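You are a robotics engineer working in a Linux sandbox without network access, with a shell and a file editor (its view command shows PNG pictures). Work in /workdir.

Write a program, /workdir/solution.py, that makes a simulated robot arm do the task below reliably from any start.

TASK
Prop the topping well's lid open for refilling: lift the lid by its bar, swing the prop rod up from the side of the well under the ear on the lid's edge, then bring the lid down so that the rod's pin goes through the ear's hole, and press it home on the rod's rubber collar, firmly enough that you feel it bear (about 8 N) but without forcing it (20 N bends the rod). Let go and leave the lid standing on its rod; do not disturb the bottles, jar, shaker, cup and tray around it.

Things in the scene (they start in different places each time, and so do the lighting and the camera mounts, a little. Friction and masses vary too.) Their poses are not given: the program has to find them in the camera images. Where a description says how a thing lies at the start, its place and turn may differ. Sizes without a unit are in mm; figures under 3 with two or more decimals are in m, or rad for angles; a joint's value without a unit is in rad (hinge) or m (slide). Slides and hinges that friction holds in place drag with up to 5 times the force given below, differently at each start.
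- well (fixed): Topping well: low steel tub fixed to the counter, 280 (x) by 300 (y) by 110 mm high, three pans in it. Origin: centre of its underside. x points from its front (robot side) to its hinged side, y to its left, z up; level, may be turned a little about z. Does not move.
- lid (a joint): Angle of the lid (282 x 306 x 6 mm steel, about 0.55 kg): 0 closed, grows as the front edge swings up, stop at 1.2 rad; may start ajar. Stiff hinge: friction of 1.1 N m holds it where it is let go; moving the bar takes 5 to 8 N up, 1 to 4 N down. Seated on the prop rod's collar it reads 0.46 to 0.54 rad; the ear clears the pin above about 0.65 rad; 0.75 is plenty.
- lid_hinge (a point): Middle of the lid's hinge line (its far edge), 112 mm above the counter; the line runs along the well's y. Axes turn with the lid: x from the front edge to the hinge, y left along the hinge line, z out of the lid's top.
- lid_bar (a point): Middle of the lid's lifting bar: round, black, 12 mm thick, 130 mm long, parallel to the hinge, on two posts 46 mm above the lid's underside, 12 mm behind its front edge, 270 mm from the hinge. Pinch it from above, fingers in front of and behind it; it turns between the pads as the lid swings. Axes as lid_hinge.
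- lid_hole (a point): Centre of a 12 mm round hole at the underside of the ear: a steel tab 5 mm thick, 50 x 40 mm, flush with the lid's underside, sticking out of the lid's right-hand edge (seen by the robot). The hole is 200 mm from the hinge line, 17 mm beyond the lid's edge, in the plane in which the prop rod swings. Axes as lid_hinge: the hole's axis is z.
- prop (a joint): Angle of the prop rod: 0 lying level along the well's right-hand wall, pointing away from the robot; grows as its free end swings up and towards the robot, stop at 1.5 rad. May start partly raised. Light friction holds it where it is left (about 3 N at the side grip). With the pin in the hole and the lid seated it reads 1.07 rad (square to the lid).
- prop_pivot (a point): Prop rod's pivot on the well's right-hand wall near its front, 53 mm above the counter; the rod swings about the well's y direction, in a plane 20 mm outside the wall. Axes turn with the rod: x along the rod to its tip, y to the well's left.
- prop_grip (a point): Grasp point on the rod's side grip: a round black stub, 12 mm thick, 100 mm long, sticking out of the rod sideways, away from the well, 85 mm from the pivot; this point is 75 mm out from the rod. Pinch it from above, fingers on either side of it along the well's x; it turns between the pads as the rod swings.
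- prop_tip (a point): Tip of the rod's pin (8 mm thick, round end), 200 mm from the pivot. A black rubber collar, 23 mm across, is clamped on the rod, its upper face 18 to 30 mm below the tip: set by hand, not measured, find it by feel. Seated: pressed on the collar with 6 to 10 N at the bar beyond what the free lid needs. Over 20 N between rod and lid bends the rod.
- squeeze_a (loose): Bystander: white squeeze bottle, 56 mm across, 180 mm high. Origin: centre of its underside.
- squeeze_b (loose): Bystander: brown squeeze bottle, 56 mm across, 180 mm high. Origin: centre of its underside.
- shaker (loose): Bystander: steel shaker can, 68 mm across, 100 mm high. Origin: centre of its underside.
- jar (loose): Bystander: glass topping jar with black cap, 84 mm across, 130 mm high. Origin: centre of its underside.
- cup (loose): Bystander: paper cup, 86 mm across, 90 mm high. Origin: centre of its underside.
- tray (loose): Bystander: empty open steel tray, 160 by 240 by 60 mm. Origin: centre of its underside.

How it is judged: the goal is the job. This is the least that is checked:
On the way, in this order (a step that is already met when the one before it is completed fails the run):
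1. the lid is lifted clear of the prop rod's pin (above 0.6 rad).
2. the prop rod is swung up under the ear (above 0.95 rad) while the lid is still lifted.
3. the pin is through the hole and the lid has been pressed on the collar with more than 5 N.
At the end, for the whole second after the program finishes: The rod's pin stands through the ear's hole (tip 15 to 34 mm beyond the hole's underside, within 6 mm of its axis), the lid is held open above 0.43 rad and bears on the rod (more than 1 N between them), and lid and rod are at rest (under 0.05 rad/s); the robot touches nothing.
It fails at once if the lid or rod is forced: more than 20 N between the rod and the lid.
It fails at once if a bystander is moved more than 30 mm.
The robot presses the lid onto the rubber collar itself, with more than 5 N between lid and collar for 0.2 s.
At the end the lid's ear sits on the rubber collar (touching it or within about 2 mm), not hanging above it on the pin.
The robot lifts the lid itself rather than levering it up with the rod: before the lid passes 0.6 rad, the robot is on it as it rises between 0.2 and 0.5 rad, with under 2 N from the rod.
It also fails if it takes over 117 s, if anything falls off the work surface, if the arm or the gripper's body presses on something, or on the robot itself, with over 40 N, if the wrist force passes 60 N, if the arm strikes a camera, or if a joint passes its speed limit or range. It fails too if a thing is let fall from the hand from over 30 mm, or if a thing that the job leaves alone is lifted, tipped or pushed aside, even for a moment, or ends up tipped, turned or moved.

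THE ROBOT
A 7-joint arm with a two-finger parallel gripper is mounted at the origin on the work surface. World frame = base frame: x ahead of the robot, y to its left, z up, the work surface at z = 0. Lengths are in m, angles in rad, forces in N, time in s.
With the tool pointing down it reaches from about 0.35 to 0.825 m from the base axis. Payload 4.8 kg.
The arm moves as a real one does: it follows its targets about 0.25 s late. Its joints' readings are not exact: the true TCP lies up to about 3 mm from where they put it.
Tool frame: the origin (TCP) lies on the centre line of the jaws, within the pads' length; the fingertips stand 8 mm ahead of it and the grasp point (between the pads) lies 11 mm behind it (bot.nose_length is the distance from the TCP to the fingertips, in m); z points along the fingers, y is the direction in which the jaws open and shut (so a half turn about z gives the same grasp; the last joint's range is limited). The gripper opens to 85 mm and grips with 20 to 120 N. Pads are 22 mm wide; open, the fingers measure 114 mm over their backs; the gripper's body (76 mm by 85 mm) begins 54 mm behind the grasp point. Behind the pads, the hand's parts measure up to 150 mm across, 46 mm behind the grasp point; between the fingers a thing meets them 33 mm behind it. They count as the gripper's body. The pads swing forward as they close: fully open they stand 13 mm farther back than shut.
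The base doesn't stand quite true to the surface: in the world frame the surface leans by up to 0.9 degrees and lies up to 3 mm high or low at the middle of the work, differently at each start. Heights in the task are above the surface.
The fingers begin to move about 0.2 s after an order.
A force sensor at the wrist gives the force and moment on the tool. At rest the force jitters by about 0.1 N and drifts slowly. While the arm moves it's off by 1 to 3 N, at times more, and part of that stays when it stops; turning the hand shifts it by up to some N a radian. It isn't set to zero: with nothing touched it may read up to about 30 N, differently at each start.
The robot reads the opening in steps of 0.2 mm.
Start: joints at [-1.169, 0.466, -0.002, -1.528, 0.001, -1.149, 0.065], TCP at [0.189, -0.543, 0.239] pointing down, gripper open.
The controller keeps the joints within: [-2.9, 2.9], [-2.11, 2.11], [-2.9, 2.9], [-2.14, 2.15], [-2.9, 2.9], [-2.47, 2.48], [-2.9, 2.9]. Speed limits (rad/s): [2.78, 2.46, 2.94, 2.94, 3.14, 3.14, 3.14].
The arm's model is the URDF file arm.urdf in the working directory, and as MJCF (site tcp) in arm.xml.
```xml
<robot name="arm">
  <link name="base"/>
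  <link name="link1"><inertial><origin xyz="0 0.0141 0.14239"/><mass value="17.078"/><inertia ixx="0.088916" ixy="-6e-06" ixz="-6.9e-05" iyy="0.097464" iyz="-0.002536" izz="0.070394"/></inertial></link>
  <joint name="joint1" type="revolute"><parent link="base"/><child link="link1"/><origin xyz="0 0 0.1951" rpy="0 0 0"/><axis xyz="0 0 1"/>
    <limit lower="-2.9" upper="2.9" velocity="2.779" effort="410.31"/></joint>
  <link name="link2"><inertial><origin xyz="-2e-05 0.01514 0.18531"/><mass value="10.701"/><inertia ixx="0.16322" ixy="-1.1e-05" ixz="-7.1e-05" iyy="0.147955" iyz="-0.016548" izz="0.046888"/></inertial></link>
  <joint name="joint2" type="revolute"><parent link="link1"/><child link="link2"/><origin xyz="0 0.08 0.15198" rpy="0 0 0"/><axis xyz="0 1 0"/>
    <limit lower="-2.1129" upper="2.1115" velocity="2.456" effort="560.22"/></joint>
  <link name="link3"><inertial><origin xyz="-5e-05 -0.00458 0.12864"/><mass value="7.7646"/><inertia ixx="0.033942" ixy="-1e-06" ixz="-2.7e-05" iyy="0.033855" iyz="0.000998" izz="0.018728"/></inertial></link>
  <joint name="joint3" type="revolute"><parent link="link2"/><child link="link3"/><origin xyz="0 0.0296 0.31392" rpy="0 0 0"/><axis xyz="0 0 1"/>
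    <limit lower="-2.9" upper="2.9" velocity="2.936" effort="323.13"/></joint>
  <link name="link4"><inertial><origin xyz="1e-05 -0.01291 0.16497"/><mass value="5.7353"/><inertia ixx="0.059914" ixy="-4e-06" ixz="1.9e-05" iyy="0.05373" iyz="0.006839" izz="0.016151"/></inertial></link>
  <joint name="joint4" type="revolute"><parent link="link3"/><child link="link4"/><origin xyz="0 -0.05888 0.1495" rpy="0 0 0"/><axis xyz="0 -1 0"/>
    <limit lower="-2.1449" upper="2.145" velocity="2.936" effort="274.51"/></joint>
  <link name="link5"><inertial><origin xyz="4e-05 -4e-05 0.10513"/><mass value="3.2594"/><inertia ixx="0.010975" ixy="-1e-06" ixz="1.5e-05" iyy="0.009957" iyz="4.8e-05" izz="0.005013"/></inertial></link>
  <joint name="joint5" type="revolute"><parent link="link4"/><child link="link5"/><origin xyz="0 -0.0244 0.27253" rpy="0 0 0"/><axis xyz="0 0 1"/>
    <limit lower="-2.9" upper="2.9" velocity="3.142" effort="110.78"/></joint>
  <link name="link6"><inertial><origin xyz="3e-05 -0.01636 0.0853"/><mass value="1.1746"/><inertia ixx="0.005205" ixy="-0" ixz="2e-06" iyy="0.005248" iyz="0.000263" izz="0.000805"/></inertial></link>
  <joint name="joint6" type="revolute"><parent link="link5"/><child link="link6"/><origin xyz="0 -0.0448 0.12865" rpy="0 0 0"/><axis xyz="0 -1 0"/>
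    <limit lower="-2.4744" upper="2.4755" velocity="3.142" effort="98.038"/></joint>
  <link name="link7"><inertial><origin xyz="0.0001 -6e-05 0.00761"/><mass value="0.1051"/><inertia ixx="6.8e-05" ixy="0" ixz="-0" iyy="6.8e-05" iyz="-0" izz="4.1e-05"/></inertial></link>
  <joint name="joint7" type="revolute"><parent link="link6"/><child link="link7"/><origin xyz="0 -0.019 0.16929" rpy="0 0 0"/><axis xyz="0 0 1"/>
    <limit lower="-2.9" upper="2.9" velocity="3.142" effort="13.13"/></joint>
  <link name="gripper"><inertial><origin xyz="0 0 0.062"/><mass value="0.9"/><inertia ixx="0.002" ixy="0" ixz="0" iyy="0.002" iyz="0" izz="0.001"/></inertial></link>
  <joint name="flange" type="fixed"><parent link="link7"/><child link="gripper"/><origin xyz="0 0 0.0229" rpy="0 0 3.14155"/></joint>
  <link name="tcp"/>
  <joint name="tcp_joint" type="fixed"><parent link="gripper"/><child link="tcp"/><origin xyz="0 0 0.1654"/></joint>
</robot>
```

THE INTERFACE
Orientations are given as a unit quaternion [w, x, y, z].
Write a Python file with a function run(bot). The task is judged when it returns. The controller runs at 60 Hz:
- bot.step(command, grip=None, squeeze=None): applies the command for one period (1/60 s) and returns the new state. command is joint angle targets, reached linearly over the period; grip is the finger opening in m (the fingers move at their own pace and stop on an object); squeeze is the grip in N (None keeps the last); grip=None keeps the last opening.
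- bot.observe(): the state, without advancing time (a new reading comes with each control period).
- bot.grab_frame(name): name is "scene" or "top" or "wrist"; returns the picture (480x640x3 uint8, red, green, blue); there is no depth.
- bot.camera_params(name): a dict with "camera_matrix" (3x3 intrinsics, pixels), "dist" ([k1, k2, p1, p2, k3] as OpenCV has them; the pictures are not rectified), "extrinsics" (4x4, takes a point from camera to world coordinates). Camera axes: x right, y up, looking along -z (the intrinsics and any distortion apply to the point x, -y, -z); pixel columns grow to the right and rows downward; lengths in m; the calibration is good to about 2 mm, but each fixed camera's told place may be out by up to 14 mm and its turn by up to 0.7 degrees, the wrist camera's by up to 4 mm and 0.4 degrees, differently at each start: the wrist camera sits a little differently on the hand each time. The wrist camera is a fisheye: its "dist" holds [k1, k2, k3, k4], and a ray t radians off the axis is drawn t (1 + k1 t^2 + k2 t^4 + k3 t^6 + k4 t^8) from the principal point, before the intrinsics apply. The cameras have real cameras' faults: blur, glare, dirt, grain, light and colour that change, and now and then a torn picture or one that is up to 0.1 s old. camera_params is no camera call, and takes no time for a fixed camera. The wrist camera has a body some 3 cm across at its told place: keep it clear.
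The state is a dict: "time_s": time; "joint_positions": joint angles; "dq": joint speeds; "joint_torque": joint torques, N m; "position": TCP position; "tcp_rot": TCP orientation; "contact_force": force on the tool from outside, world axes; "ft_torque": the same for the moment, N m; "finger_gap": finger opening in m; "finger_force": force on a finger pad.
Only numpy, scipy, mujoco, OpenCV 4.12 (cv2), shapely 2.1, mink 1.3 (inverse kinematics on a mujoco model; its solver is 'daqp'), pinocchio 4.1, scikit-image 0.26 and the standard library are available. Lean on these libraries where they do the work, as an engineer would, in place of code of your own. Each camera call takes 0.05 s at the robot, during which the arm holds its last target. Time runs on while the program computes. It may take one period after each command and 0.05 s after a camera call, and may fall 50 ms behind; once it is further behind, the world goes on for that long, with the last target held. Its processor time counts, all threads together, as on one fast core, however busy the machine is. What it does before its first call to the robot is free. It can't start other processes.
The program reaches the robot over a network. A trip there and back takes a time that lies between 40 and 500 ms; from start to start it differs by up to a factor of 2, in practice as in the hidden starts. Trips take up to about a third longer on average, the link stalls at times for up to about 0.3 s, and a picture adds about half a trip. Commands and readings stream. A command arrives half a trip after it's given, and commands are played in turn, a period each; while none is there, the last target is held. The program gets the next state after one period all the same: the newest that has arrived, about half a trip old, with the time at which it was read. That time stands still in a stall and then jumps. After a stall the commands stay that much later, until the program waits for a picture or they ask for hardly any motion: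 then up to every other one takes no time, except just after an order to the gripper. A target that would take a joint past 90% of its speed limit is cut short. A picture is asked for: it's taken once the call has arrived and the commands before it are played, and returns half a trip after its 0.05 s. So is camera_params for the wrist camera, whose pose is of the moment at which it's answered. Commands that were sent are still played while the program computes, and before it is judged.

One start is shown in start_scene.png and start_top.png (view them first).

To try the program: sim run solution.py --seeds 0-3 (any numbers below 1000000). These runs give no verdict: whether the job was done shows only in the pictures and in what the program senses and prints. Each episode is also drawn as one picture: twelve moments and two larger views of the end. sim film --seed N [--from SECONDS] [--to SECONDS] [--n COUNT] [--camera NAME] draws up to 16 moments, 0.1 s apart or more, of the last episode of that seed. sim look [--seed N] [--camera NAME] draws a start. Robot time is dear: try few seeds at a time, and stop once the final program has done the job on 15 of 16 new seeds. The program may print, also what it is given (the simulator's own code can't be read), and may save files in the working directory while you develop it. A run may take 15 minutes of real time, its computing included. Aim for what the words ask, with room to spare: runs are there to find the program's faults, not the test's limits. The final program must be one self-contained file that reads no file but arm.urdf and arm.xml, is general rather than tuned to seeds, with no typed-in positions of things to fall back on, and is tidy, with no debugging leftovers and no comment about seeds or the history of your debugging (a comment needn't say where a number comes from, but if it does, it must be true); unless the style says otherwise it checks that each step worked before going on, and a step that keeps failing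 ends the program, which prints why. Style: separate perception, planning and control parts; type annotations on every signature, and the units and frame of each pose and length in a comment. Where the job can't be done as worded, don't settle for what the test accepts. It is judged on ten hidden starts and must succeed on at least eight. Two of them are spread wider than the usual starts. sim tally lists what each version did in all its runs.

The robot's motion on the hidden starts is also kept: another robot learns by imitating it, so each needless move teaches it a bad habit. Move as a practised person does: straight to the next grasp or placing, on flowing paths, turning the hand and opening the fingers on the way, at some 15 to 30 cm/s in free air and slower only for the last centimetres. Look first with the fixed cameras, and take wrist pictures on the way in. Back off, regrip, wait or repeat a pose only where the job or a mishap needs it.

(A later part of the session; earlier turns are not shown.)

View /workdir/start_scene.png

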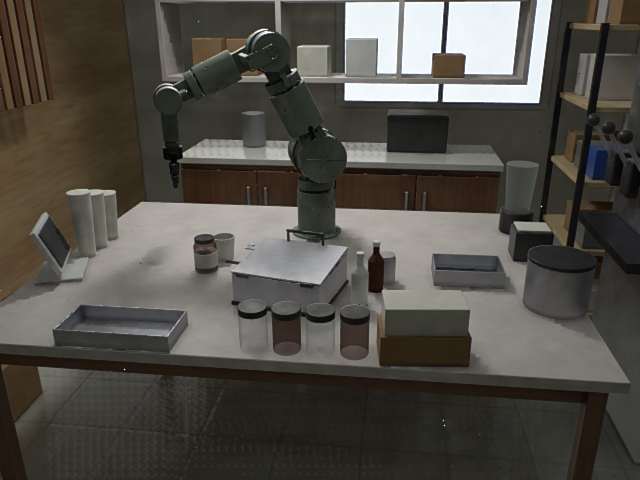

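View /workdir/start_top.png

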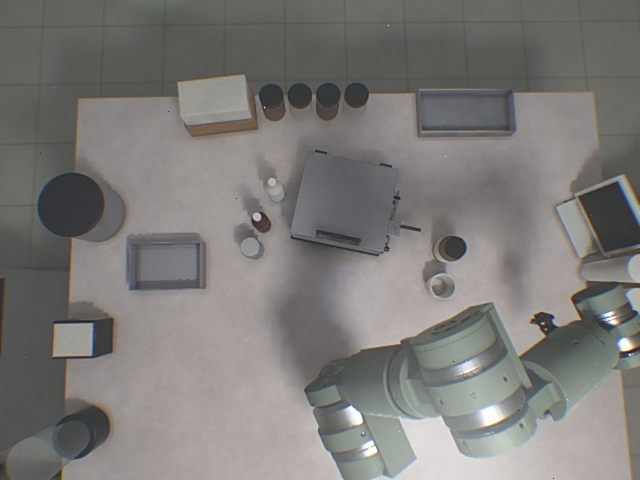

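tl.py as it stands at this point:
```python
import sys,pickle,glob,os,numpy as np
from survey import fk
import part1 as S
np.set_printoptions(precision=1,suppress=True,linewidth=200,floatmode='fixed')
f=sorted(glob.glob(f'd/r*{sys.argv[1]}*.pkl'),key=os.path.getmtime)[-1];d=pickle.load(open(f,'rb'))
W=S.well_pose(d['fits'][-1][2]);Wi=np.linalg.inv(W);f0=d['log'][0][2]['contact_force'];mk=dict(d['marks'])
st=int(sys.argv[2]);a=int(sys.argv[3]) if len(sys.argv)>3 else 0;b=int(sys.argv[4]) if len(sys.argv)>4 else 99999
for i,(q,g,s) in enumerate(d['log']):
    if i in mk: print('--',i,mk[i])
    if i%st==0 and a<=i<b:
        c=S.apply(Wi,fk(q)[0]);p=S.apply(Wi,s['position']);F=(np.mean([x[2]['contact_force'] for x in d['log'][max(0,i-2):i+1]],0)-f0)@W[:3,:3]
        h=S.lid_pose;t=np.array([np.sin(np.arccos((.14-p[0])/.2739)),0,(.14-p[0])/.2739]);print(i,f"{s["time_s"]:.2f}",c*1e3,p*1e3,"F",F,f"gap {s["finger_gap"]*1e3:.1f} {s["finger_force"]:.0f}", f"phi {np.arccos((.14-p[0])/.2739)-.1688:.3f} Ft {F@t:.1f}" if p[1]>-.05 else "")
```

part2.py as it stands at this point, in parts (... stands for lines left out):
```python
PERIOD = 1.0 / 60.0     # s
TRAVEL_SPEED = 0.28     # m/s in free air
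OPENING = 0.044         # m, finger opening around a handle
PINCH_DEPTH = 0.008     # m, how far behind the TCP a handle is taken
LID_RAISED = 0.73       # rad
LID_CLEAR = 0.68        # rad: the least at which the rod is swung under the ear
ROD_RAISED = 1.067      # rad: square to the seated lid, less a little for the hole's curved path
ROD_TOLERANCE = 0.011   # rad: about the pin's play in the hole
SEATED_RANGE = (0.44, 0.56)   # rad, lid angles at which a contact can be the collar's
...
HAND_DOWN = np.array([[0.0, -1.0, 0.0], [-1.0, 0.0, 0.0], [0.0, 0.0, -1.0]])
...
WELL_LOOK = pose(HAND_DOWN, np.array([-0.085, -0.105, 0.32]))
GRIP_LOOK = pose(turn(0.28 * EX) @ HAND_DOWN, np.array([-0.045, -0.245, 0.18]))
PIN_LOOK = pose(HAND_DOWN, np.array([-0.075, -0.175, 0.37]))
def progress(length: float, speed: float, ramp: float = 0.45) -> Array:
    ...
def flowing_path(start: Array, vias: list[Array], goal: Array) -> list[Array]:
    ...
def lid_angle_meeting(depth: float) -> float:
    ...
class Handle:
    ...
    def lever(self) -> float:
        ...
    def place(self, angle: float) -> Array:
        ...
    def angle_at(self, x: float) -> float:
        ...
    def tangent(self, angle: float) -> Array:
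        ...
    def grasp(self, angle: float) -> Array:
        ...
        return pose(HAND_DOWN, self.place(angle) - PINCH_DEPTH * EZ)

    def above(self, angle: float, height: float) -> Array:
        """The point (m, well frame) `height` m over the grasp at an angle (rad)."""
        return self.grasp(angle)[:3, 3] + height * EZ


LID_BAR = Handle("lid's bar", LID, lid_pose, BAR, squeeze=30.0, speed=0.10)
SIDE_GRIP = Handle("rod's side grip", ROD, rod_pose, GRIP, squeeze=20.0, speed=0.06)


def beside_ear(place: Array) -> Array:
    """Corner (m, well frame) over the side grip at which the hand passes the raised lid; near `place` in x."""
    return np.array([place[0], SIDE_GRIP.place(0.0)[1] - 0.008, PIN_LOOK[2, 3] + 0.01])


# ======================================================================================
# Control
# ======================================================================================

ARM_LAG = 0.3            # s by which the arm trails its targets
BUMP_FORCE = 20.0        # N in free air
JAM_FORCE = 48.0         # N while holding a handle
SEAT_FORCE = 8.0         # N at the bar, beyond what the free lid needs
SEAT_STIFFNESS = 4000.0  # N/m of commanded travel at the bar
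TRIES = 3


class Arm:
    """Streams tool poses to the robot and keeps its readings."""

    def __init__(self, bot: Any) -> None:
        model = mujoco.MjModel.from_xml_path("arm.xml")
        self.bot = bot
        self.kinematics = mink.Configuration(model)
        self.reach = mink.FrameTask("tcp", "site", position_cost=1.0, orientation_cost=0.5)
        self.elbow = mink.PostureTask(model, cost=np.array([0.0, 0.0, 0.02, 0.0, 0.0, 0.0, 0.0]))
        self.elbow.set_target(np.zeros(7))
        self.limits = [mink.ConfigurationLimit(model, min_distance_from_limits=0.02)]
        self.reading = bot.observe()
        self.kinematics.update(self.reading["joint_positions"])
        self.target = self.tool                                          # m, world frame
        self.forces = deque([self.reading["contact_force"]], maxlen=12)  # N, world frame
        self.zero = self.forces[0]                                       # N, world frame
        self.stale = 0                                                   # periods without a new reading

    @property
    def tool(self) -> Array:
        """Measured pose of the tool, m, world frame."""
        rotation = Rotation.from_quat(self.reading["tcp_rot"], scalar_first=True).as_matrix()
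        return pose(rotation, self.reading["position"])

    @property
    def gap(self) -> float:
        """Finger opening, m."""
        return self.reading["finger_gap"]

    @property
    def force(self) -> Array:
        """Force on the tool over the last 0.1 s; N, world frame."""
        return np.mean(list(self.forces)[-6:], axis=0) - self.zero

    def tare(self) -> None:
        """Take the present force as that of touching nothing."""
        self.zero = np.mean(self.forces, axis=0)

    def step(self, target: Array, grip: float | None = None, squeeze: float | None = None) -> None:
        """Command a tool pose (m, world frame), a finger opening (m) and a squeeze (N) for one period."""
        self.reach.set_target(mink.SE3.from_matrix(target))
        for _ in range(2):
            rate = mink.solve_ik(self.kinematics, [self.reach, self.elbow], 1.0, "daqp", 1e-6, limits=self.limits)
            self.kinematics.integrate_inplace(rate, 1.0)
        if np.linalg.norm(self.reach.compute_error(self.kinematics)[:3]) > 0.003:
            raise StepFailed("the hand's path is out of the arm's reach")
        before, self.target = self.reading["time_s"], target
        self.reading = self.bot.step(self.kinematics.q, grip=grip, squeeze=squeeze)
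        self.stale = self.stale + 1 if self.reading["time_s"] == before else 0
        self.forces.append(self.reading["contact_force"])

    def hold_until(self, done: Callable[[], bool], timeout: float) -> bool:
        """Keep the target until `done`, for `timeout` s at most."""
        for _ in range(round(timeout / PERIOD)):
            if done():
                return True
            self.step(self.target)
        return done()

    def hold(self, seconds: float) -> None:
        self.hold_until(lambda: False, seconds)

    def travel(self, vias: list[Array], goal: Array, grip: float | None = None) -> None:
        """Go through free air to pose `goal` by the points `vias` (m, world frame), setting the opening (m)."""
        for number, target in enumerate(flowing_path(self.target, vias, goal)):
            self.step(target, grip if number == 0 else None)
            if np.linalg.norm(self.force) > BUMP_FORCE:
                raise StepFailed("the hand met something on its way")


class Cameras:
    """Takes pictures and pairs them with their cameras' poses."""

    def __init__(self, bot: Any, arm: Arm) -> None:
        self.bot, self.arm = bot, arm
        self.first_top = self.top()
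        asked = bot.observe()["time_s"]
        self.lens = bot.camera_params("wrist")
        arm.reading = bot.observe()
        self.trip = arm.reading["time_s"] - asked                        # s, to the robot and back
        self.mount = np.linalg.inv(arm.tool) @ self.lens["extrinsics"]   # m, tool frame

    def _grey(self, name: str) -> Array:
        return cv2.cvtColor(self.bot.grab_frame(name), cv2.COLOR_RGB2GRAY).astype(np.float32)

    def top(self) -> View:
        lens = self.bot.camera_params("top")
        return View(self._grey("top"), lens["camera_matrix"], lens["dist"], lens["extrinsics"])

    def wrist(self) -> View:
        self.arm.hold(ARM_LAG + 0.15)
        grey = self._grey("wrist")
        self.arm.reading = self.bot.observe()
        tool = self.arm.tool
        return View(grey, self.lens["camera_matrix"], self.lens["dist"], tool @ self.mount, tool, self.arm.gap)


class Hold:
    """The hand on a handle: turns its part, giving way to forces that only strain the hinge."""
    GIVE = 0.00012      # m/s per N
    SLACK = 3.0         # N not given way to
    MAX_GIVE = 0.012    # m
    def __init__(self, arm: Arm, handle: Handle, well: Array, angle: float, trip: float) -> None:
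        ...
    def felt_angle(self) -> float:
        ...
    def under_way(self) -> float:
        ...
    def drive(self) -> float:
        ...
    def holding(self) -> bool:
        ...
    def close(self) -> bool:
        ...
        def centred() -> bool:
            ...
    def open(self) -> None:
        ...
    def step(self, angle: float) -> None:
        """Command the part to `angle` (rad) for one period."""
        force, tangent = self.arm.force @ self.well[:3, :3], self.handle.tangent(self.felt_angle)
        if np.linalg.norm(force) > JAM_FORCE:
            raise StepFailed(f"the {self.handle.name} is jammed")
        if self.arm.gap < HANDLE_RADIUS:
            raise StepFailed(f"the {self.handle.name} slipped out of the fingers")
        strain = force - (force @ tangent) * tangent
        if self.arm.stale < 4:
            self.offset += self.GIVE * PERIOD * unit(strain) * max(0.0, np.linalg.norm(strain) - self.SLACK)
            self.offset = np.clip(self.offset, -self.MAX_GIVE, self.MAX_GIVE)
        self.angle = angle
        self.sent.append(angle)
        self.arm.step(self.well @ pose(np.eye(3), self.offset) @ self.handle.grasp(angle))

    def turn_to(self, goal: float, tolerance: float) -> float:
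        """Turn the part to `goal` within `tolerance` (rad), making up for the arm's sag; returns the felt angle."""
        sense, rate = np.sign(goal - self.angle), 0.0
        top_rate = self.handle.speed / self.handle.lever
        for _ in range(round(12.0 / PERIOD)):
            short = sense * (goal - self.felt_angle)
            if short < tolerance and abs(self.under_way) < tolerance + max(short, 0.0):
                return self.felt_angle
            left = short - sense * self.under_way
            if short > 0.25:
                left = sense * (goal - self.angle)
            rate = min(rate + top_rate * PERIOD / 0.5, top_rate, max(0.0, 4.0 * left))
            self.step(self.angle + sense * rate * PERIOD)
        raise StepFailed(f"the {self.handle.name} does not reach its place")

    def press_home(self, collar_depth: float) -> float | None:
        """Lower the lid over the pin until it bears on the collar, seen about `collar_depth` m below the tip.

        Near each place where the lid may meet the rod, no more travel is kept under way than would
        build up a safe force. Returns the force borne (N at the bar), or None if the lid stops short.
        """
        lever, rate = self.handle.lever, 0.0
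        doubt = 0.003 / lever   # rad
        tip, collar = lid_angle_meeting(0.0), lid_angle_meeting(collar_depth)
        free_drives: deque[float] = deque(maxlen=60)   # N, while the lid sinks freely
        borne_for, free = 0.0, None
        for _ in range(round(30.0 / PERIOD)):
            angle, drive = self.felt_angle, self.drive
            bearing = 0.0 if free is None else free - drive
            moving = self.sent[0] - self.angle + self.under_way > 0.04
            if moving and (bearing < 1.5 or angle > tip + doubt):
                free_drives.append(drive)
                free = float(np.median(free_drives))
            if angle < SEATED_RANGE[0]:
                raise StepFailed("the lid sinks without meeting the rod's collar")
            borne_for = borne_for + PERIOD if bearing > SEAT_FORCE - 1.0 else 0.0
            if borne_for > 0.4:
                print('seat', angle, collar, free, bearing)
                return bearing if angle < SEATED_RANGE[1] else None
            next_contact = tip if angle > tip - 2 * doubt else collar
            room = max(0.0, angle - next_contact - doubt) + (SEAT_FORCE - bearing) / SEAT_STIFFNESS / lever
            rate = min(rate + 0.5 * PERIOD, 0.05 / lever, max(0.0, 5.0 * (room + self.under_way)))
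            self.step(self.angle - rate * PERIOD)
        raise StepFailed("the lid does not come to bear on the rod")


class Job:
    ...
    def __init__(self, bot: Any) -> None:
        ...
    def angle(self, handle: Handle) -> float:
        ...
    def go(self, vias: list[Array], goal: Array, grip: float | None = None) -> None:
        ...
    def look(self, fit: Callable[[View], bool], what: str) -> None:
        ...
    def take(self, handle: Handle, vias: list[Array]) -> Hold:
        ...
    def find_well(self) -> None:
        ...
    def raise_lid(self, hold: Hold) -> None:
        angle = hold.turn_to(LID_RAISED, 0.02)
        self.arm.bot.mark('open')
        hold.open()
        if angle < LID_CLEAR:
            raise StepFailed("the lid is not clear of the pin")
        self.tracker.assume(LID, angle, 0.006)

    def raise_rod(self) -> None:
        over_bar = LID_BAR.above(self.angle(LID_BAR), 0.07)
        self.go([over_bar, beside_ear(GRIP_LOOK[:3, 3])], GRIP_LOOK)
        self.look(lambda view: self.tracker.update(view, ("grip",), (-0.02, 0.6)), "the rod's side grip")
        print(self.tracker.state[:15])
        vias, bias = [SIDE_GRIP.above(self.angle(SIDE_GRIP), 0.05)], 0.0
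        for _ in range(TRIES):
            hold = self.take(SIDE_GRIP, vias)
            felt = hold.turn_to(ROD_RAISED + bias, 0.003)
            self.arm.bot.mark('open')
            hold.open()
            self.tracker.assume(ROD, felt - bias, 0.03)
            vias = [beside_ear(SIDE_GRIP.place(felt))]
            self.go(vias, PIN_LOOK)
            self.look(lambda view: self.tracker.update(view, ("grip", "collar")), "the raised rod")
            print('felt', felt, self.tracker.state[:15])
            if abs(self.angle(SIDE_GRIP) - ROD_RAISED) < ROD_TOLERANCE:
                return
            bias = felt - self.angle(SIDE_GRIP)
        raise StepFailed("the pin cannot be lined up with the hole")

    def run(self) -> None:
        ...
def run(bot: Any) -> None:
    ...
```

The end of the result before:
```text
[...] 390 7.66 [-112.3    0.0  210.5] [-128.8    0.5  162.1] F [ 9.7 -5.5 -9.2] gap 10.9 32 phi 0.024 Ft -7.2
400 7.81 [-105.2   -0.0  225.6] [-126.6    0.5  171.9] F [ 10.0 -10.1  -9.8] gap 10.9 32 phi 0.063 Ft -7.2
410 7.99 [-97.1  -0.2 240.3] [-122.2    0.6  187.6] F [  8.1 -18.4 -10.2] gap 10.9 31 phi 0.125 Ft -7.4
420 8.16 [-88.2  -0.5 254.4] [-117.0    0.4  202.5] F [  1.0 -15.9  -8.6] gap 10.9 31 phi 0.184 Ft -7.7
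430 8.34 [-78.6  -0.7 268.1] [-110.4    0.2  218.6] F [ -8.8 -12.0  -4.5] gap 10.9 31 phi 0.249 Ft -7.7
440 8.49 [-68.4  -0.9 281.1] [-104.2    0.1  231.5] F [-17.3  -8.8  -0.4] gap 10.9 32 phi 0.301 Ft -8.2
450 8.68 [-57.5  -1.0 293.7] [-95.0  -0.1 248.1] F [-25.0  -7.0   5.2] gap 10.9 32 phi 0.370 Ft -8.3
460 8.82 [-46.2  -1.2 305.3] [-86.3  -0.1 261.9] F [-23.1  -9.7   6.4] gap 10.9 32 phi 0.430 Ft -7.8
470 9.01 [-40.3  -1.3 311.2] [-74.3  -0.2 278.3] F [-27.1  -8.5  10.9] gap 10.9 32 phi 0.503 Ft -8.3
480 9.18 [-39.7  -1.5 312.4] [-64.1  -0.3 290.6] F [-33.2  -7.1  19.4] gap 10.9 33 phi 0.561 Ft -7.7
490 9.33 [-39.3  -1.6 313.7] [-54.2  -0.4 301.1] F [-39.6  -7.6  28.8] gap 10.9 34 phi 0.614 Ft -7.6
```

```bash
cd /workdir; python - <<'E'
s=open('part2.py').read()
s=s.replace('''    GIVE = 0.00012      # m/s per N
''','''    GIVE = np.array([0.00016, 0.00009, 0.00016])   # m per N in one delay, along the well's axes
''')
s=s.replace("self.offset += self.GIVE * PERIOD * unit(strain)","self.offset += self.GIVE / self.delay * unit(strain)")
s=s.replace('''        self.angle = angle
        self.sent.append''','''        # Raised, the handle rolls down one pad; unless the hand rises by that much more, it wedges.
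        self.offset[2] += HANDLE_RADIUS * max(0.0, angle - self.angle)
        self.angle = angle
        self.sent.append''')
a=s.index("    def turn_to");b=s.index("    def press_home")
s=s[:a]+'''    def swing_to(self, goal: float) -> None:
        """Command the part along its arc to the angle `goal` (rad); the loaded arm stops a little short."""
        start = self.angle
        for share in progress(abs(goal - start) * self.handle.lever, self.handle.speed, ramp=0.6):
            self.step(start + share * (goal - start))

    def ease_to(self, goal: float, sense: float, tolerance: float) -> float:
        """Go on in the direction `sense` until the part rests at `goal` within `tolerance` (rad); returns its angle."""
        for _ in range(round(8.0 / PERIOD)):
            short, under_way = sense * (goal - self.felt_angle), sense * self.under_way
            if short < tolerance and under_way < 2 * tolerance:
                return self.felt_angle
            self.step(self.angle + sense * 4.0 * max(0.0, short - under_way) * PERIOD)
        raise StepFailed(f"the {self.handle.name} does not reach its place")

'''+s[b:]
s=s.replace('''        angle = hold.turn_to(LID_RAISED, 0.02)
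''','''        hold.swing_to(LID_RAISED + 0.015)
        angle = hold.ease_to(LID_RAISED, 1.0, 0.02)
''')
s=s.replace('''            felt = hold.turn_to(ROD_RAISED + bias, 0.003)
''','''            sense = np.sign(ROD_RAISED - hold.angle)
            hold.swing_to(ROD_RAISED + bias - 0.01 * sense)
            felt = hold.ease_to(ROD_RAISED + bias, sense, 0.003)
''')
s=s.replace("speed=0.10","speed=0.09")
open('part2.py','w').write(s)
E
cat part1.py part2.py devwrap.py > dev.py; sim run dev.py --seeds 1;  python tl.py 344499 10 330
```

```text
seed 1: ran (37.93 s, 0.33 s of it while the program computed)
  peaks (forces smoothed over 0.04 s; joint_speed as a share of its limit): {'wrist_N': 41.56, 'joint_speed': 0.26}
  printed:
    0.21660000000000001 [ 0.5502  0.1949 -0.0033 -0.0073  0.0058  0.2228  0.0208  0.2254  0.0239  0.0016 -0.0005  0.0009 -0.0028 -0.0023  0.0006]
    0.7105939835385707
    [ 0.5491  0.1946 -0.003  -0.0066  0.0109  0.2229  0.7106  0.2314  0.0241  0.0012 -0.0006  0.0014 -0.0029 -0.0022  0.0006]
    felt 1.06411855065358 [ 0.5488  0.1948 -0.0023 -0.0017  0.0141  0.2237  0.707   1.0676  0.0244  0.0008 -0.0001  0.0016 -0.0028 -0.0022  0.0006]
    seat 0.5036760047440885 0.4960587063137193 4.045541002653984 7.727782707156982
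    7.727782707156982
    log 344499_18355
seed 1 drawn, picture: /workdir/pics/film_6_1.png
1 run
-- 272 pinch
330 6.67 [-128.7    1.1  153.7] [-128.1    1.5  155.0] F [-0.2 -0.0 -0.1] gap 34.5 0 phi 0.038 Ft -0.1
340 6.82 [-128.7    1.1  153.7] [-128.7    1.5  154.5] F [-10.7   0.8   2.1] gap 12.1 16 phi 0.026 Ft -0.0
-- 342 held
350 7.01 [-128.9    1.1  154.2] [-129.7    1.5  153.3] F [0.9 2.0 1.6] gap 11.1 24 phi 0.007 Ft 1.8
360 7.17 [-128.0    1.1  159.1] [-129.7    1.5  153.3] F [-0.9  1.8  1.9] gap 10.9 33 phi 0.007 Ft 1.7
370 7.28 [-125.3    1.2  171.1] [-129.7    1.5  153.3] F [-0.9  1.8  1.9] gap 10.9 33 phi 0.007 Ft 1.7
380 7.51 [-121.3    1.3  185.8] [-129.7    1.4  153.3] F [0.1 1.9 1.6] gap 10.9 33 phi 0.006 Ft 1.6
390 7.66 [-116.2    1.5  200.3] [-129.3    1.5  156.1] F [10.6 -0.2 -8.8] gap 10.9 32 phi 0.014 Ft -6.8
400 7.81 [-110.2    1.5  214.5] [-127.7    1.6  164.2] F [10.2 -5.0 -9.0] gap 10.9 32 phi 0.044 Ft -6.6
410 7.99 [-103.5    1.5  228.3] [-124.1    1.7  178.9] F [  9.9 -12.5 -10.6] gap 10.9 31 phi 0.100 Ft -7.6
420 8.16 [-96.0   1.3 241.8] [-119.8    1.8  193.0] F [  6.6 -17.2 -10.4] gap 10.9 31 phi 0.154 Ft -7.8
430 8.34 [-88.0   1.1 254.9] [-114.2    1.8  208.1] F [ -1.7 -12.9  -7.8] gap 10.9 31 phi 0.213 Ft -7.9
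440 8.49 [-79.5   1.0 267.6] [-109.0    1.7  220.2] F [ -8.0 -10.5  -5.3] gap 10.9 31 phi 0.261 Ft -8.1
450 8.68 [-70.5   1.0 279.9] [-101.8    1.6  234.9] F [-17.4  -6.5  -0.3] gap 10.9 32 phi 0.320 Ft -8.4
460 8.82 [-61.1   0.9 291.9] [-95.2   1.6 246.8] F [-19.9  -6.4   2.6] gap 10.9 32 phi 0.370 Ft -8.0
470 9.01 [-51.2   0.9 303.3] [-84.2   1.7 264.2] F [-15.2  -9.2   0.2] gap 10.9 31 phi 0.443 Ft -8.6
480 9.18 [-40.6   0.8 314.0] [-74.6   1.7 277.4] F [-11.5  -8.9  -0.1] gap 10.9 31 phi 0.502 Ft -7.2
490 9.33 [-32.1   0.7 321.8] [-65.7   1.7 288.4] F [-11.6  -9.0  -0.1] gap 10.9 31 phi 0.553 Ft -7.8
500 9.50 [-28.9   0.5 324.6] [-55.4   1.7 299.8] F [-9.4 -9.1 -1.9] gap 10.9 30 phi 0.608 Ft -7.9
510 9.68 [-28.8   0.4 324.9] [-44.4   1.7 310.7] F [-8.9 -9.8 -1.2] gap 10.9 30 phi 0.664 Ft -7.4
520 9.81 [-28.9   0.2 325.1] [-37.8   1.7 316.6] F [-11.6  -9.2   3.7] gap 10.9 30 phi 0.696 Ft -6.4
-- 527 open
530 9.99 [-29.1   0.2 325.2] [-33.0   1.7 320.7] F [-10.6  -7.4   1.4] gap 10.9 30 phi 0.718 Ft -7.4
540 10.18 [-29.1   0.2 325.2] [-31.4   1.7 322.3] F [-3.8 -6.6 -6.3] gap 10.9 29 phi 0.726 Ft -6.9
550 10.34 [-29.1   0.2 325.2] [-30.9   1.7 322.7] F [  0.3  -5.5 -11.6] gap 10.9 29 phi 0.728 Ft -7.0
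560 10.48 [-29.1   0.2 325.7] [-30.1   1.6 323.9] F [-0.1 -0.1  0.0] gap 29.0 0 phi 0.732 Ft -0.0
570 10.62 [-30.9  -1.5 340.0] [-29.1   0.2 325.2] F [ 0.1 -0.2 -0.3] gap 44.0 0 phi 0.737 Ft -0.1
580 10.82 [-35.5 -28.9 368.3] [-28.9  -1.1 325.6] F [-0.3  0.0 -0.1] gap 44.0 0 phi 0.737 Ft -0.3
590 10.97 [-38.8 -73.7 379.8] [-29.7  -1.0 326.4] F [-0.0  0.1  0.0] gap 44.0 0 phi 0.734 Ft 0.0
600 11.18 [ -41.1 -120.2  382.1] [-32.5  -7.7 340.4] F [-0.2  0.8 -1.2] gap 44.0 0 phi 0.721 Ft -0.9
610 11.32 [ -42.9 -165.9  374.8] [-33.6 -30.6 361.5] F [-0.1  2.7  0.7] gap 44.0 0 phi 0.716 Ft 0.3
620 11.50 [ -44.4 -204.0  348.8] [-36.8 -75.1 378.4] F [-0.1 -0.4 -0.6] gap 44.0 0 
630 11.66 [ -45.2 -227.7  309.0] [ -39.3 -117.9  383.9] F [-1.0 -1.0  0.1] gap 44.0 0 
640 11.82 [ -45.4 -239.5  264.0] [ -41.3 -162.1  377.9] F [0.6 0.1 0.7] gap 44.0 0 
650 11.99 [ -45.3 -243.8  218.1] [ -40.6 -199.8  356.8] F [ 0.5 -2.8  0.6] gap 44.0 0 
660 12.18 [ -45.2 -244.0  186.1] [ -40.1 -227.3  316.2] F [-0.2 -0.3 -0.5] gap 44.0 0 
670 12.34 [ -45.1 -243.8  180.4] [ -40.3 -240.3  272.2] F [ 0.5 -1.4 -0.7] gap 44.0 0 
680 12.51 [ -45.1 -243.8  180.4] [ -40.5 -245.8  228.9] F [-0.9 -0.0  0.2] gap 44.0 0 
690 12.67 [ -45.1 -243.8  180.4] [ -42.3 -246.4  198.7] F [ 0.1 -1.0 -0.5] gap 44.0 0 
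700 13.32 [ -45.1 -243.8  180.4] [ -44.8 -243.9  181.5] F [-0.0 -0.4 -0.8] gap 44.0 0 
710 13.50 [ -44.3 -243.9  173.0] [ -45.1 -243.7  180.3] F [-0.2 -0.6 -0.5] gap 44.0 0 
720 13.67 [ -40.9 -244.3  138.8] [ -45.0 -243.7  180.2] F [ 0.0 -0.5 -0.5] gap 44.0 0 
730 13.79 [ -38.0 -244.7   94.1] [ -44.1 -244.4  179.1] F [ 0.0 -0.5 -0.3] gap 44.0 0 
740 13.98 [ -37.4 -244.9   67.9] [ -41.2 -247.7  162.5] F [-0.5 -0.2  0.4] gap 44.0 0 
-- 750 pinch
750 14.15 [ -37.4 -244.9   65.0] [ -38.8 -248.3  128.5] F [ 0.8 -0.8  0.3] gap 44.0 0 
760 14.32 [ -37.4 -244.9   65.0] [ -40.1 -246.2   89.3] F [-0.3  0.2 -0.1] gap 44.0 0 
770 14.50 [ -37.4 -244.9   65.0] [ -41.2 -244.4   68.7] F [-0.5  1.2 -1.4] gap 44.0 0 
780 14.63 [ -37.4 -244.9   65.0] [ -38.8 -245.4   66.2] F [ 0.1  0.0 -0.3] gap 44.0 0 
790 14.80 [ -37.4 -244.9   65.0] [ -37.3 -245.5   65.8] F [-0.1 -0.2 -0.1] gap 44.0 0 
800 14.98 [ -37.4 -244.9   65.0] [ -37.2 -245.1   65.5] F [-0.3 -0.1 -0.0] gap 44.0 0 
810 15.15 [ -37.4 -244.9   65.0] [ -37.1 -244.9   65.4] F [-0.3 -0.2 -0.2] gap 38.2 0 
820 15.33 [ -37.4 -244.9   65.0] [ -37.1 -244.8   65.4] F [-0.8 -0.0  1.2] gap 11.1 25 
-- 822 held
830 15.50 [ -37.4 -244.9   65.3] [ -37.1 -244.8   65.4] F [-1.8  0.2  4.1] gap 11.1 26 
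840 15.67 [ -38.3 -244.9   68.7] [ -37.1 -244.8   65.4] F [-1.7 -0.0  4.0] gap 11.1 26 
850 15.82 [ -40.8 -244.8   76.9] [ -37.1 -244.8   65.4] F [-1.4  0.0  4.2] gap 11.1 26 
860 15.97 [ -44.9 -244.8   86.7] [ -37.1 -244.8   65.4] F [-0.6 -0.3  4.7] gap 11.1 26 
870 16.17 [ -50.1 -244.7   95.9] [ -37.4 -244.8   66.4] F [  6.7  -3.6 -13.0] gap 11.1 24 
880 16.32 [ -56.2 -244.7  104.6] [ -39.2 -244.5   73.1] F [  9.0 -12.4 -14.0] gap 11.1 24 
890 16.50 [ -63.2 -244.9  112.4] [ -43.1 -244.3   83.5] F [  3.8 -22.0 -16.2] gap 11.1 23 
900 16.66 [ -70.9 -245.4  119.1] [ -47.6 -243.9   92.4] F [  2.2 -30.4 -17.1] gap 11.1 23 
910 16.77 [ -76.8 -246.0  123.1] [ -51.3 -243.9   98.0] F [  3.2 -27.2 -16.8] gap 11.1 23 
920 17.00 [ -78.7 -246.5  124.1] [ -60.4 -244.1  109.3] F [  4.8 -22.5 -15.4] gap 11.1 22 
930 17.16 [ -79.0 -246.9  123.9] [ -67.0 -244.2  115.7] F [  5.9 -16.3 -16.3] gap 11.1 22 
940 17.32 [ -79.1 -247.1  123.7] [ -72.4 -244.4  120.0] F [  5.3 -11.3 -17.3] gap 11.1 22 
950 17.47 [ -79.7 -247.3  123.7] [ -74.4 -244.5  121.3] F [  7.4  -5.2 -14.3] gap 11.1 22 
960 17.66 [ -81.4 -247.3  124.6] [ -75.0 -244.7  121.6] F [11.7  0.6 -8.6] gap 11.1 23 
970 17.83 [ -82.5 -247.3  125.2] [ -75.2 -244.8  121.6] F [13.8  3.1 -5.3] gap 11.1 23 
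980 18.00 [ -82.8 -247.3  125.5] [ -75.9 -244.8  122.0] F [15.6  3.9 -2.8] gap 11.1 23 
990 18.17 [ -82.8 -247.2  125.7] [ -77.1 -244.9  122.9] F [15.1  4.3 -3.2] gap 11.1 23 
1000 18.27 [ -82.7 -247.2  125.8] [ -77.8 -244.9  123.3] F [14.8  4.1 -3.6] gap 11.1 23 
1010 18.50 [ -82.7 -247.2  125.8] [ -78.5 -244.9  123.8] F [14.0  3.9 -4.5] gap 11.1 23 
1020 18.67 [ -82.9 -247.1  126.0] [ -78.5 -244.9  123.8] F [13.9  3.8 -5.0] gap 11.1 23 
1030 18.82 [ -83.1 -247.1  126.2] [ -78.5 -244.9  123.8] F [13.4  3.8 -5.5] gap 11.1 23 
1040 18.98 [ -83.2 -247.1  126.3] [ -78.5 -244.9  123.9] F [12.3  4.2 -7.7] gap 11.1 22 
1050 19.16 [ -83.2 -247.0  126.3] [ -78.7 -244.8  124.0] F [13.8  1.8 -4.7] gap 11.1 23 
1060 19.33 [ -83.2 -247.0  126.3] [ -78.9 -244.8  124.2] F [12.6  0.7 -7.3] gap 11.1 22 
-- 1065 open
1070 19.47 [ -83.2 -247.0  126.3] [ -79.0 -244.8  124.2] F [12.5  0.1 -7.5] gap 11.1 22 
1080 19.67 [ -83.2 -247.0  126.3] [ -79.0 -244.8  124.2] F [12.5 -0.1 -7.4] gap 11.1 22 
1090 19.82 [ -83.2 -247.0  126.3] [ -79.0 -244.8  124.2] F [12.5 -0.2 -7.4] gap 11.1 22 
1100 19.94 [ -83.2 -247.0  126.4] [ -81.2 -244.6  124.0] F [-0.1 -0.1 -0.3] gap 26.9 0 
1110 20.15 [ -83.1 -247.2  136.0] [ -82.9 -246.8  125.3] F [-0.4  0.1  0.1] gap 44.0 0 
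1120 20.33 [ -82.5 -247.1  173.4] [ -83.2 -247.5  126.3] F [-0.2 -0.2 -0.3] gap 44.0 0 
1130 20.49 [ -81.7 -245.2  220.3] [ -84.8 -246.8  126.9] F [ 0.4 -0.2 -0.7] gap 44.0 0 
1140 20.67 [ -80.7 -240.5  267.0] [ -91.1 -244.9  138.2] F [-1.1 -0.0 -1.5] gap 44.0 0 
1150 20.82 [ -79.5 -231.0  313.0] [ -88.6 -245.8  169.8] F [-0.3 -0.6 -0.8] gap 44.0 0 
1160 20.98 [ -77.8 -210.7  354.8] [ -86.6 -246.4  215.0] F [-0.5 -0.6 -0.9] gap 44.0 0 
1170 21.16 [ -76.1 -180.7  370.4] [ -85.3 -242.6  263.5] F [-0.1  0.3 -1.0] gap 44.0 0 
1180 21.33 [ -75.7 -173.2  370.1] [ -83.4 -231.5  310.6] F [-0.1 -0.6 -0.5] gap 44.0 0 
1190 21.49 [ -75.7 -173.1  370.1] [ -80.3 -211.7  346.3] F [-0.4 -0.9  0.5] gap 44.0 0 
1200 21.64 [ -75.7 -173.1  370.1] [ -78.3 -190.3  363.1] F [-0.0 -0.1  0.5] gap 44.0 0 
1210 22.23 [ -75.7 -173.1  370.1] [ -75.9 -173.7  369.4] F [0.1 0.1 0.2] gap 44.0 0 
1220 22.39 [ -74.4 -167.7  371.1] [ -75.8 -173.3  369.5] F [-0.1 -0.3 -0.0] gap 44.0 0 
1230 22.56 [ -67.2 -136.9  376.1] [ -75.7 -173.1  369.6] F [-0.1 -0.3  0.0] gap 44.0 0 
1240 22.73 [-56.8 -92.0 379.5] [ -75.4 -171.7  369.9] F [-0.1 -0.8 -0.0] gap 44.0 0 
1250 22.89 [-46.3 -47.0 374.4] [ -73.0 -161.0  372.1] F [ 0.3 -0.8 -0.1] gap 44.0 0 
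1260 23.02 [-37.7  -9.8 350.1] [ -67.2 -137.8  377.4] F [ 0.6 -0.9  0.2] gap 44.0 0 
1270 23.23 [-35.4  -0.2 320.0] [-54.7 -87.1 383.0] F [ 0.8 -0.7  0.5] gap 44.0 0 
1280 23.39 [-35.4  -0.0 314.4] [-47.7 -47.6 375.6] F [-1.5 -0.1  1.0] gap 44.0 0 phi 0.647 Ft -0.4
-- 1282 pinch
1290 23.56 [-35.4   0.0 314.4] [-35.2 -15.7 357.5] F [0.3 0.7 0.1] gap 44.0 0 phi 0.708 Ft 0.3
1300 23.68 [-35.4   0.0 314.4] [-33.9  -4.7 337.6] F [-0.8  0.7 -0.1] gap 44.0 0 phi 0.714 Ft -0.7
1310 23.87 [-35.4   0.0 314.4] [-35.9  -1.8 319.9] F [-0.3 -0.2 -0.6] gap 44.0 0 phi 0.705 Ft -0.6
1320 24.04 [-35.4   0.0 314.4] [-34.8  -1.0 317.5] F [ 0.0  0.1 -0.0] gap 44.0 0 phi 0.710 Ft -0.0
1330 24.23 [-35.4   0.0 314.4] [-35.1  -0.3 316.2] F [-0.3 -0.0  0.2] gap 44.0 0 phi 0.708 Ft -0.1
1340 24.35 [-35.4   0.0 314.4] [-35.3  -0.1 315.2] F [-0.1 -0.4  0.2] gap 44.0 0 phi 0.708 Ft 0.0
1350 24.54 [-35.4   0.0 314.4] [-35.3   0.1 314.3] F [ 0.2 -0.2 -0.2] gap 20.8 1 phi 0.707 Ft -0.0
-- 1354 held
1360 24.72 [-36.0  -0.0 313.4] [-33.9   0.3 314.0] F [ 7.7 -1.6 -6.5] gap 11.1 26 phi 0.714 Ft 1.8
1370 24.89 [-39.5  -0.0 310.1] [-33.9   0.3 314.0] F [ 6.9 -1.7 -5.9] gap 10.9 31 phi 0.714 Ft 1.5
1380 25.03 [-45.3  -0.0 304.7] [-33.9   0.3 314.0] F [ 7.1 -1.7 -5.8] gap 10.9 31 phi 0.714 Ft 1.8
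1390 25.23 [-49.2  -0.0 300.8] [-37.4   0.2 310.8] F [-7.9  4.7 13.3] gap 10.9 33 phi 0.698 Ft 2.5
1400 25.40 [-49.9   0.1 301.3] [-43.5   0.2 305.1] F [-26.3   3.5  33.0] gap 10.9 35 phi 0.668 Ft 2.6
1410 25.57 [-50.9   0.1 302.4] [-47.9   0.2 301.1] F [-20.9   2.6  25.6] gap 10.9 34 phi 0.646 Ft 2.4
1420 25.73 [-51.7   0.2 303.2] [-50.1   0.2 299.1] F [-14.1   1.6  18.7] gap 10.9 34 phi 0.635 Ft 2.9
1430 25.90 [-52.5   0.2 303.4] [-50.8   0.3 298.5] F [-7.2 -0.3 11.7] gap 10.9 33 phi 0.631 Ft 2.9
1440 26.02 [-53.6   0.2 302.7] [-50.9   0.3 298.6] F [ 0.4 -2.3  1.4] gap 10.9 32 phi 0.631 Ft 1.3
1450 26.17 [-54.2   0.2 301.8] [-50.9   0.3 299.0] F [ 13.0  -4.1 -21.2] gap 10.9 30 phi 0.631 Ft -5.4
1460 26.39 [-54.2   0.1 300.4] [-50.9   0.4 299.3] F [ 25.2  -5.9 -26.7] gap 10.9 30 phi 0.631 Ft -0.5
1470 26.55 [-53.2  -0.0 299.4] [-51.0   0.4 299.2] F [ 28.4  -6.9 -26.3] gap 10.9 30 phi 0.630 Ft 2.0
1480 26.73 [-52.3  -0.1 298.5] [-51.9   0.4 298.3] F [ 25.0  -5.2 -22.4] gap 10.9 30 phi 0.626 Ft 2.1
1490 26.80 [-51.7  -0.2 297.7] [-52.2   0.3 297.9] F [ 21.3  -4.3 -18.6] gap 10.9 30 phi 0.624 Ft 2.1
1500 27.07 [-51.8  -0.3 296.7] [-52.2   0.3 297.7] F [ 13.1  -4.2 -13.1] gap 10.9 31 phi 0.624 Ft 0.1
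1510 27.23 [-52.1  -0.3 295.6] [-52.1   0.3 297.7] F [  9.6  -4.6 -12.2] gap 10.9 31 phi 0.624 Ft -1.7
1520 27.37 [-52.3  -0.4 294.8] [-52.1   0.4 297.7] F [  5.3  -5.0 -10.8] gap 10.9 31 phi 0.625 Ft -3.8
1530 27.57 [-52.5  -0.5 294.3] [-52.2   0.3 297.4] F [-1.0 -4.6  3.1] gap 10.9 33 phi 0.624 Ft 1.4
1540 27.72 [-52.6  -0.5 294.4] [-52.7   0.3 296.7] F [-7.8 -0.9 11.3] gap 10.9 33 phi 0.621 Ft 2.4
1550 27.88 [-53.0  -0.5 294.8] [-53.4   0.2 296.0] F [-13.4   3.5  16.7] gap 10.9 34 phi 0.618 Ft 2.3
1560 28.02 [-53.8  -0.4 295.1] [-53.9   0.1 295.4] F [-16.9   6.9  20.3] gap 10.9 34 phi 0.615 Ft 2.5
1570 28.23 [-54.8  -0.2 295.4] [-54.3   0.1 295.1] F [-17.4   9.1  21.1] gap 10.9 34 phi 0.614 Ft 2.7
1580 28.35 [-55.7  -0.1 295.9] [-54.5   0.2 294.8] F [-15.7   5.0  19.2] gap 10.9 34 phi 0.612 Ft 2.6
1590 28.55 [-56.3   0.1 296.3] [-55.1   0.1 294.2] F [-13.4   7.8  17.2] gap 10.9 34 phi 0.609 Ft 2.9
1600 28.71 [-56.9   0.2 296.7] [-55.9   0.2 293.5] F [-12.2   2.7  15.7] gap 10.9 34 phi 0.605 Ft 2.7
1610 28.90 [-57.5   0.2 296.9] [-56.4   0.3 293.2] F [-4.8 -0.2  5.9] gap 10.9 32 phi 0.603 Ft 0.9
1620 29.06 [-58.1   0.3 296.4] [-56.4   0.3 293.5] F [  4.1  -2.6 -10.4] gap 10.9 31 phi 0.603 Ft -4.6
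1630 29.23 [-58.4   0.2 295.2] [-55.9   0.4 294.4] F [ 18.2  -6.6 -25.7] gap 10.9 30 phi 0.605 Ft -5.6
1640 29.38 [-57.8   0.1 294.2] [-55.8   0.4 294.4] F [ 22.4  -6.6 -24.7] gap 10.9 30 phi 0.605 Ft -2.0
1650 29.56 [-56.9  -0.1 293.4] [-55.9   0.4 294.3] F [ 23.3  -6.0 -19.5] gap 10.9 30 phi 0.605 Ft 2.4
1660 29.69 [-56.2  -0.2 292.7] [-56.2   0.3 293.9] F [ 19.4  -3.5 -15.7] gap 10.9 31 phi 0.603 Ft 2.2
1670 29.88 [-55.7  -0.2 292.2] [-56.4   0.3 293.6] F [ 13.6  -2.9 -10.7] gap 10.9 31 phi 0.603 Ft 1.8
1680 30.05 [-55.7  -0.3 291.5] [-56.3   0.3 293.6] F [ 9.0 -3.4 -9.3] gap 10.9 31 phi 0.603 Ft -0.4
1690 30.22 [-55.8  -0.3 290.8] [-56.3   0.4 293.6] F [ 5.2 -3.8 -8.4] gap 10.9 31 phi 0.603 Ft -2.4
1700 30.38 [-56.0  -0.4 290.3] [-56.2   0.4 293.6] F [ 1.9 -4.0 -7.3] gap 10.9 31 phi 0.603 Ft -3.9
1710 30.56 [-56.2  -0.4 290.0] [-56.2   0.4 293.4] F [-3.7 -4.4  1.2] gap 10.9 33 phi 0.604 Ft -1.7
1720 30.69 [-56.5  -0.5 290.2] [-56.3   0.3 293.1] F [-16.8  -3.4  19.3] gap 10.9 34 phi 0.603 Ft 2.1
1730 30.88 [-57.1  -0.5 290.8] [-57.0   0.3 292.4] F [-13.7   0.8  16.1] gap 10.9 34 phi 0.599 Ft 2.1
1740 31.07 [-57.7  -0.5 291.4] [-57.4   0.2 291.9] F [-16.5   3.4  19.2] gap 10.9 34 phi 0.597 Ft 2.4
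1750 31.23 [-58.4  -0.4 291.8] [-57.7   0.2 291.7] F [-15.4   5.3  18.2] gap 10.9 34 phi 0.596 Ft 2.5
1760 31.38 [-60.9  -0.3 290.4] [-57.9   0.2 291.5] F [-13.3   6.8  16.3] gap 10.9 34 phi 0.594 Ft 2.6
1770 31.56 [-65.7  -0.1 286.0] [-58.3   0.1 291.1] F [-10.2   9.0  13.5] gap 10.9 34 phi 0.592 Ft 2.7
1780 31.73 [-71.0   0.1 280.7] [-59.5   0.2 289.8] F [-11.0   5.3  13.8] gap 10.9 34 phi 0.586 Ft 2.5
1790 31.88 [-72.7   0.2 279.7] [-61.7   0.2 287.5] F [-10.7   3.7  14.4] gap 10.9 34 phi 0.574 Ft 3.3
1800 32.05 [-73.0   0.2 280.0] [-65.5   0.3 283.4] F [-2.1 -0.5  6.0] gap 10.9 33 phi 0.554 Ft 3.1
1810 32.23 [-73.0   0.2 280.0] [-69.2   0.3 279.7] F [11.8 -3.7 -6.7] gap 10.9 31 phi 0.533 Ft 2.5
1820 32.39 [-72.9   0.1 279.2] [-70.2   0.4 278.7] F [ 19.8  -6.0 -13.3] gap 10.9 31 phi 0.527 Ft 2.5
1830 32.56 [-73.9   0.0 276.7] [-70.6   0.4 278.2] F [ 21.2  -6.2 -14.1] gap 10.9 31 phi 0.525 Ft 2.7
1840 32.71 [-74.0  -0.1 275.2] [-70.8   0.4 277.9] F [ 18.5  -5.4 -12.1] gap 10.9 31 phi 0.524 Ft 2.5
1850 32.88 [-73.6  -0.2 274.6] [-71.8   0.3 276.6] F [12.4 -2.8 -6.2] gap 10.9 31 phi 0.518 Ft 3.1
1860 33.06 [-73.4  -0.2 274.4] [-73.1   0.3 274.8] F [ 5.5 -0.4 -0.7] gap 10.9 32 phi 0.510 Ft 2.9
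1870 33.22 [-73.3  -0.2 274.4] [-73.7   0.2 274.0] F [1.5 1.4 2.7] gap 10.9 32 phi 0.507 Ft 3.0
1880 33.38 [-73.3  -0.2 274.4] [-73.8   0.2 273.8] F [-1.8  2.0  5.3] gap 10.9 32 phi 0.506 Ft 3.0
1890 33.55 [-73.6  -0.2 274.2] [-73.9   0.2 273.9] F [-1.0  1.8 -4.0] gap 10.9 31 phi 0.506 Ft -3.7
1900 33.69 [-74.2  -0.2 273.3] [-73.8   0.2 273.9] F [-0.4  1.5 -6.2] gap 10.9 31 phi 0.506 Ft -5.1
1910 33.88 [-74.5  -0.2 273.0] [-73.8   0.2 273.9] F [-1.4  1.4 -5.5] gap 10.9 31 phi 0.506 Ft -5.2
1920 34.07 [-74.6  -0.2 272.9] [-73.7   0.2 273.9] F [-3.1  1.1  2.7] gap 10.9 32 phi 0.507 Ft 0.2
1930 34.23 [-74.6  -0.2 272.9] [-73.8   0.2 273.9] F [0.4 1.9 2.7] gap 10.9 32 phi 0.507 Ft 2.3
1940 34.38 [-74.6  -0.2 272.9] [-74.0   0.2 273.6] F [1.0 3.3 2.9] gap 10.9 32 phi 0.505 Ft 2.9
1950 34.52 [-74.6  -0.1 272.9] [-74.2   0.2 273.4] F [1.9 4.8 2.5] gap 10.9 32 phi 0.504 Ft 3.1
-- 1958 open
1960 34.73 [-74.6  -0.1 272.9] [-74.3   0.2 273.3] F [1.7 5.3 2.6] gap 10.9 32 phi 0.504 Ft 3.1
1970 34.89 [-74.6  -0.1 272.9] [-74.3   0.2 273.3] F [1.5 5.4 2.6] gap 10.9 32 phi 0.504 Ft 3.0
1980 35.06 [-74.6  -0.1 272.9] [-74.3   0.2 273.3] F [1.5 5.4 2.5] gap 10.9 32 phi 0.504 Ft 2.9
1990 35.23 [-74.6  -0.1 273.0] [-74.6  -0.2 273.1] F [-0.4 -0.4  0.1] gap 24.3 0 phi 0.502 Ft -0.2
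2000 35.40 [-74.6  -0.1 282.2] [-74.7  -0.4 273.0] F [-0.2 -0.2  0.1] gap 44.0 0 phi 0.501 Ft -0.0
2010 35.56 [-74.5  -0.0 316.4] [-74.8  -0.0 273.0] F [ 0.0 -0.3  0.1] gap 44.0 0 phi 0.501 Ft 0.1
2020 35.73 [-74.5  -0.0 341.6] [-75.1   0.1 273.0] F [ 0.3 -0.2 -0.1] gap 44.0 0 phi 0.499 Ft 0.1
2030 35.89 [-74.4  -0.0 344.4] [-80.0  -0.9 284.5] F [-0.7  0.2 -1.0] gap 44.0 0 phi 0.469 Ft -1.2
2040 36.06 [-74.4   0.0 344.4] [-76.1   0.1 315.4] F [-0.3 -0.2 -0.6] gap 44.0 0 phi 0.493 Ft -0.6
2050 36.23 [-74.4   0.0 344.4] [-74.9   0.3 336.0] F [-0.4 -0.1 -0.0] gap 44.0 0 phi 0.500 Ft -0.3
```

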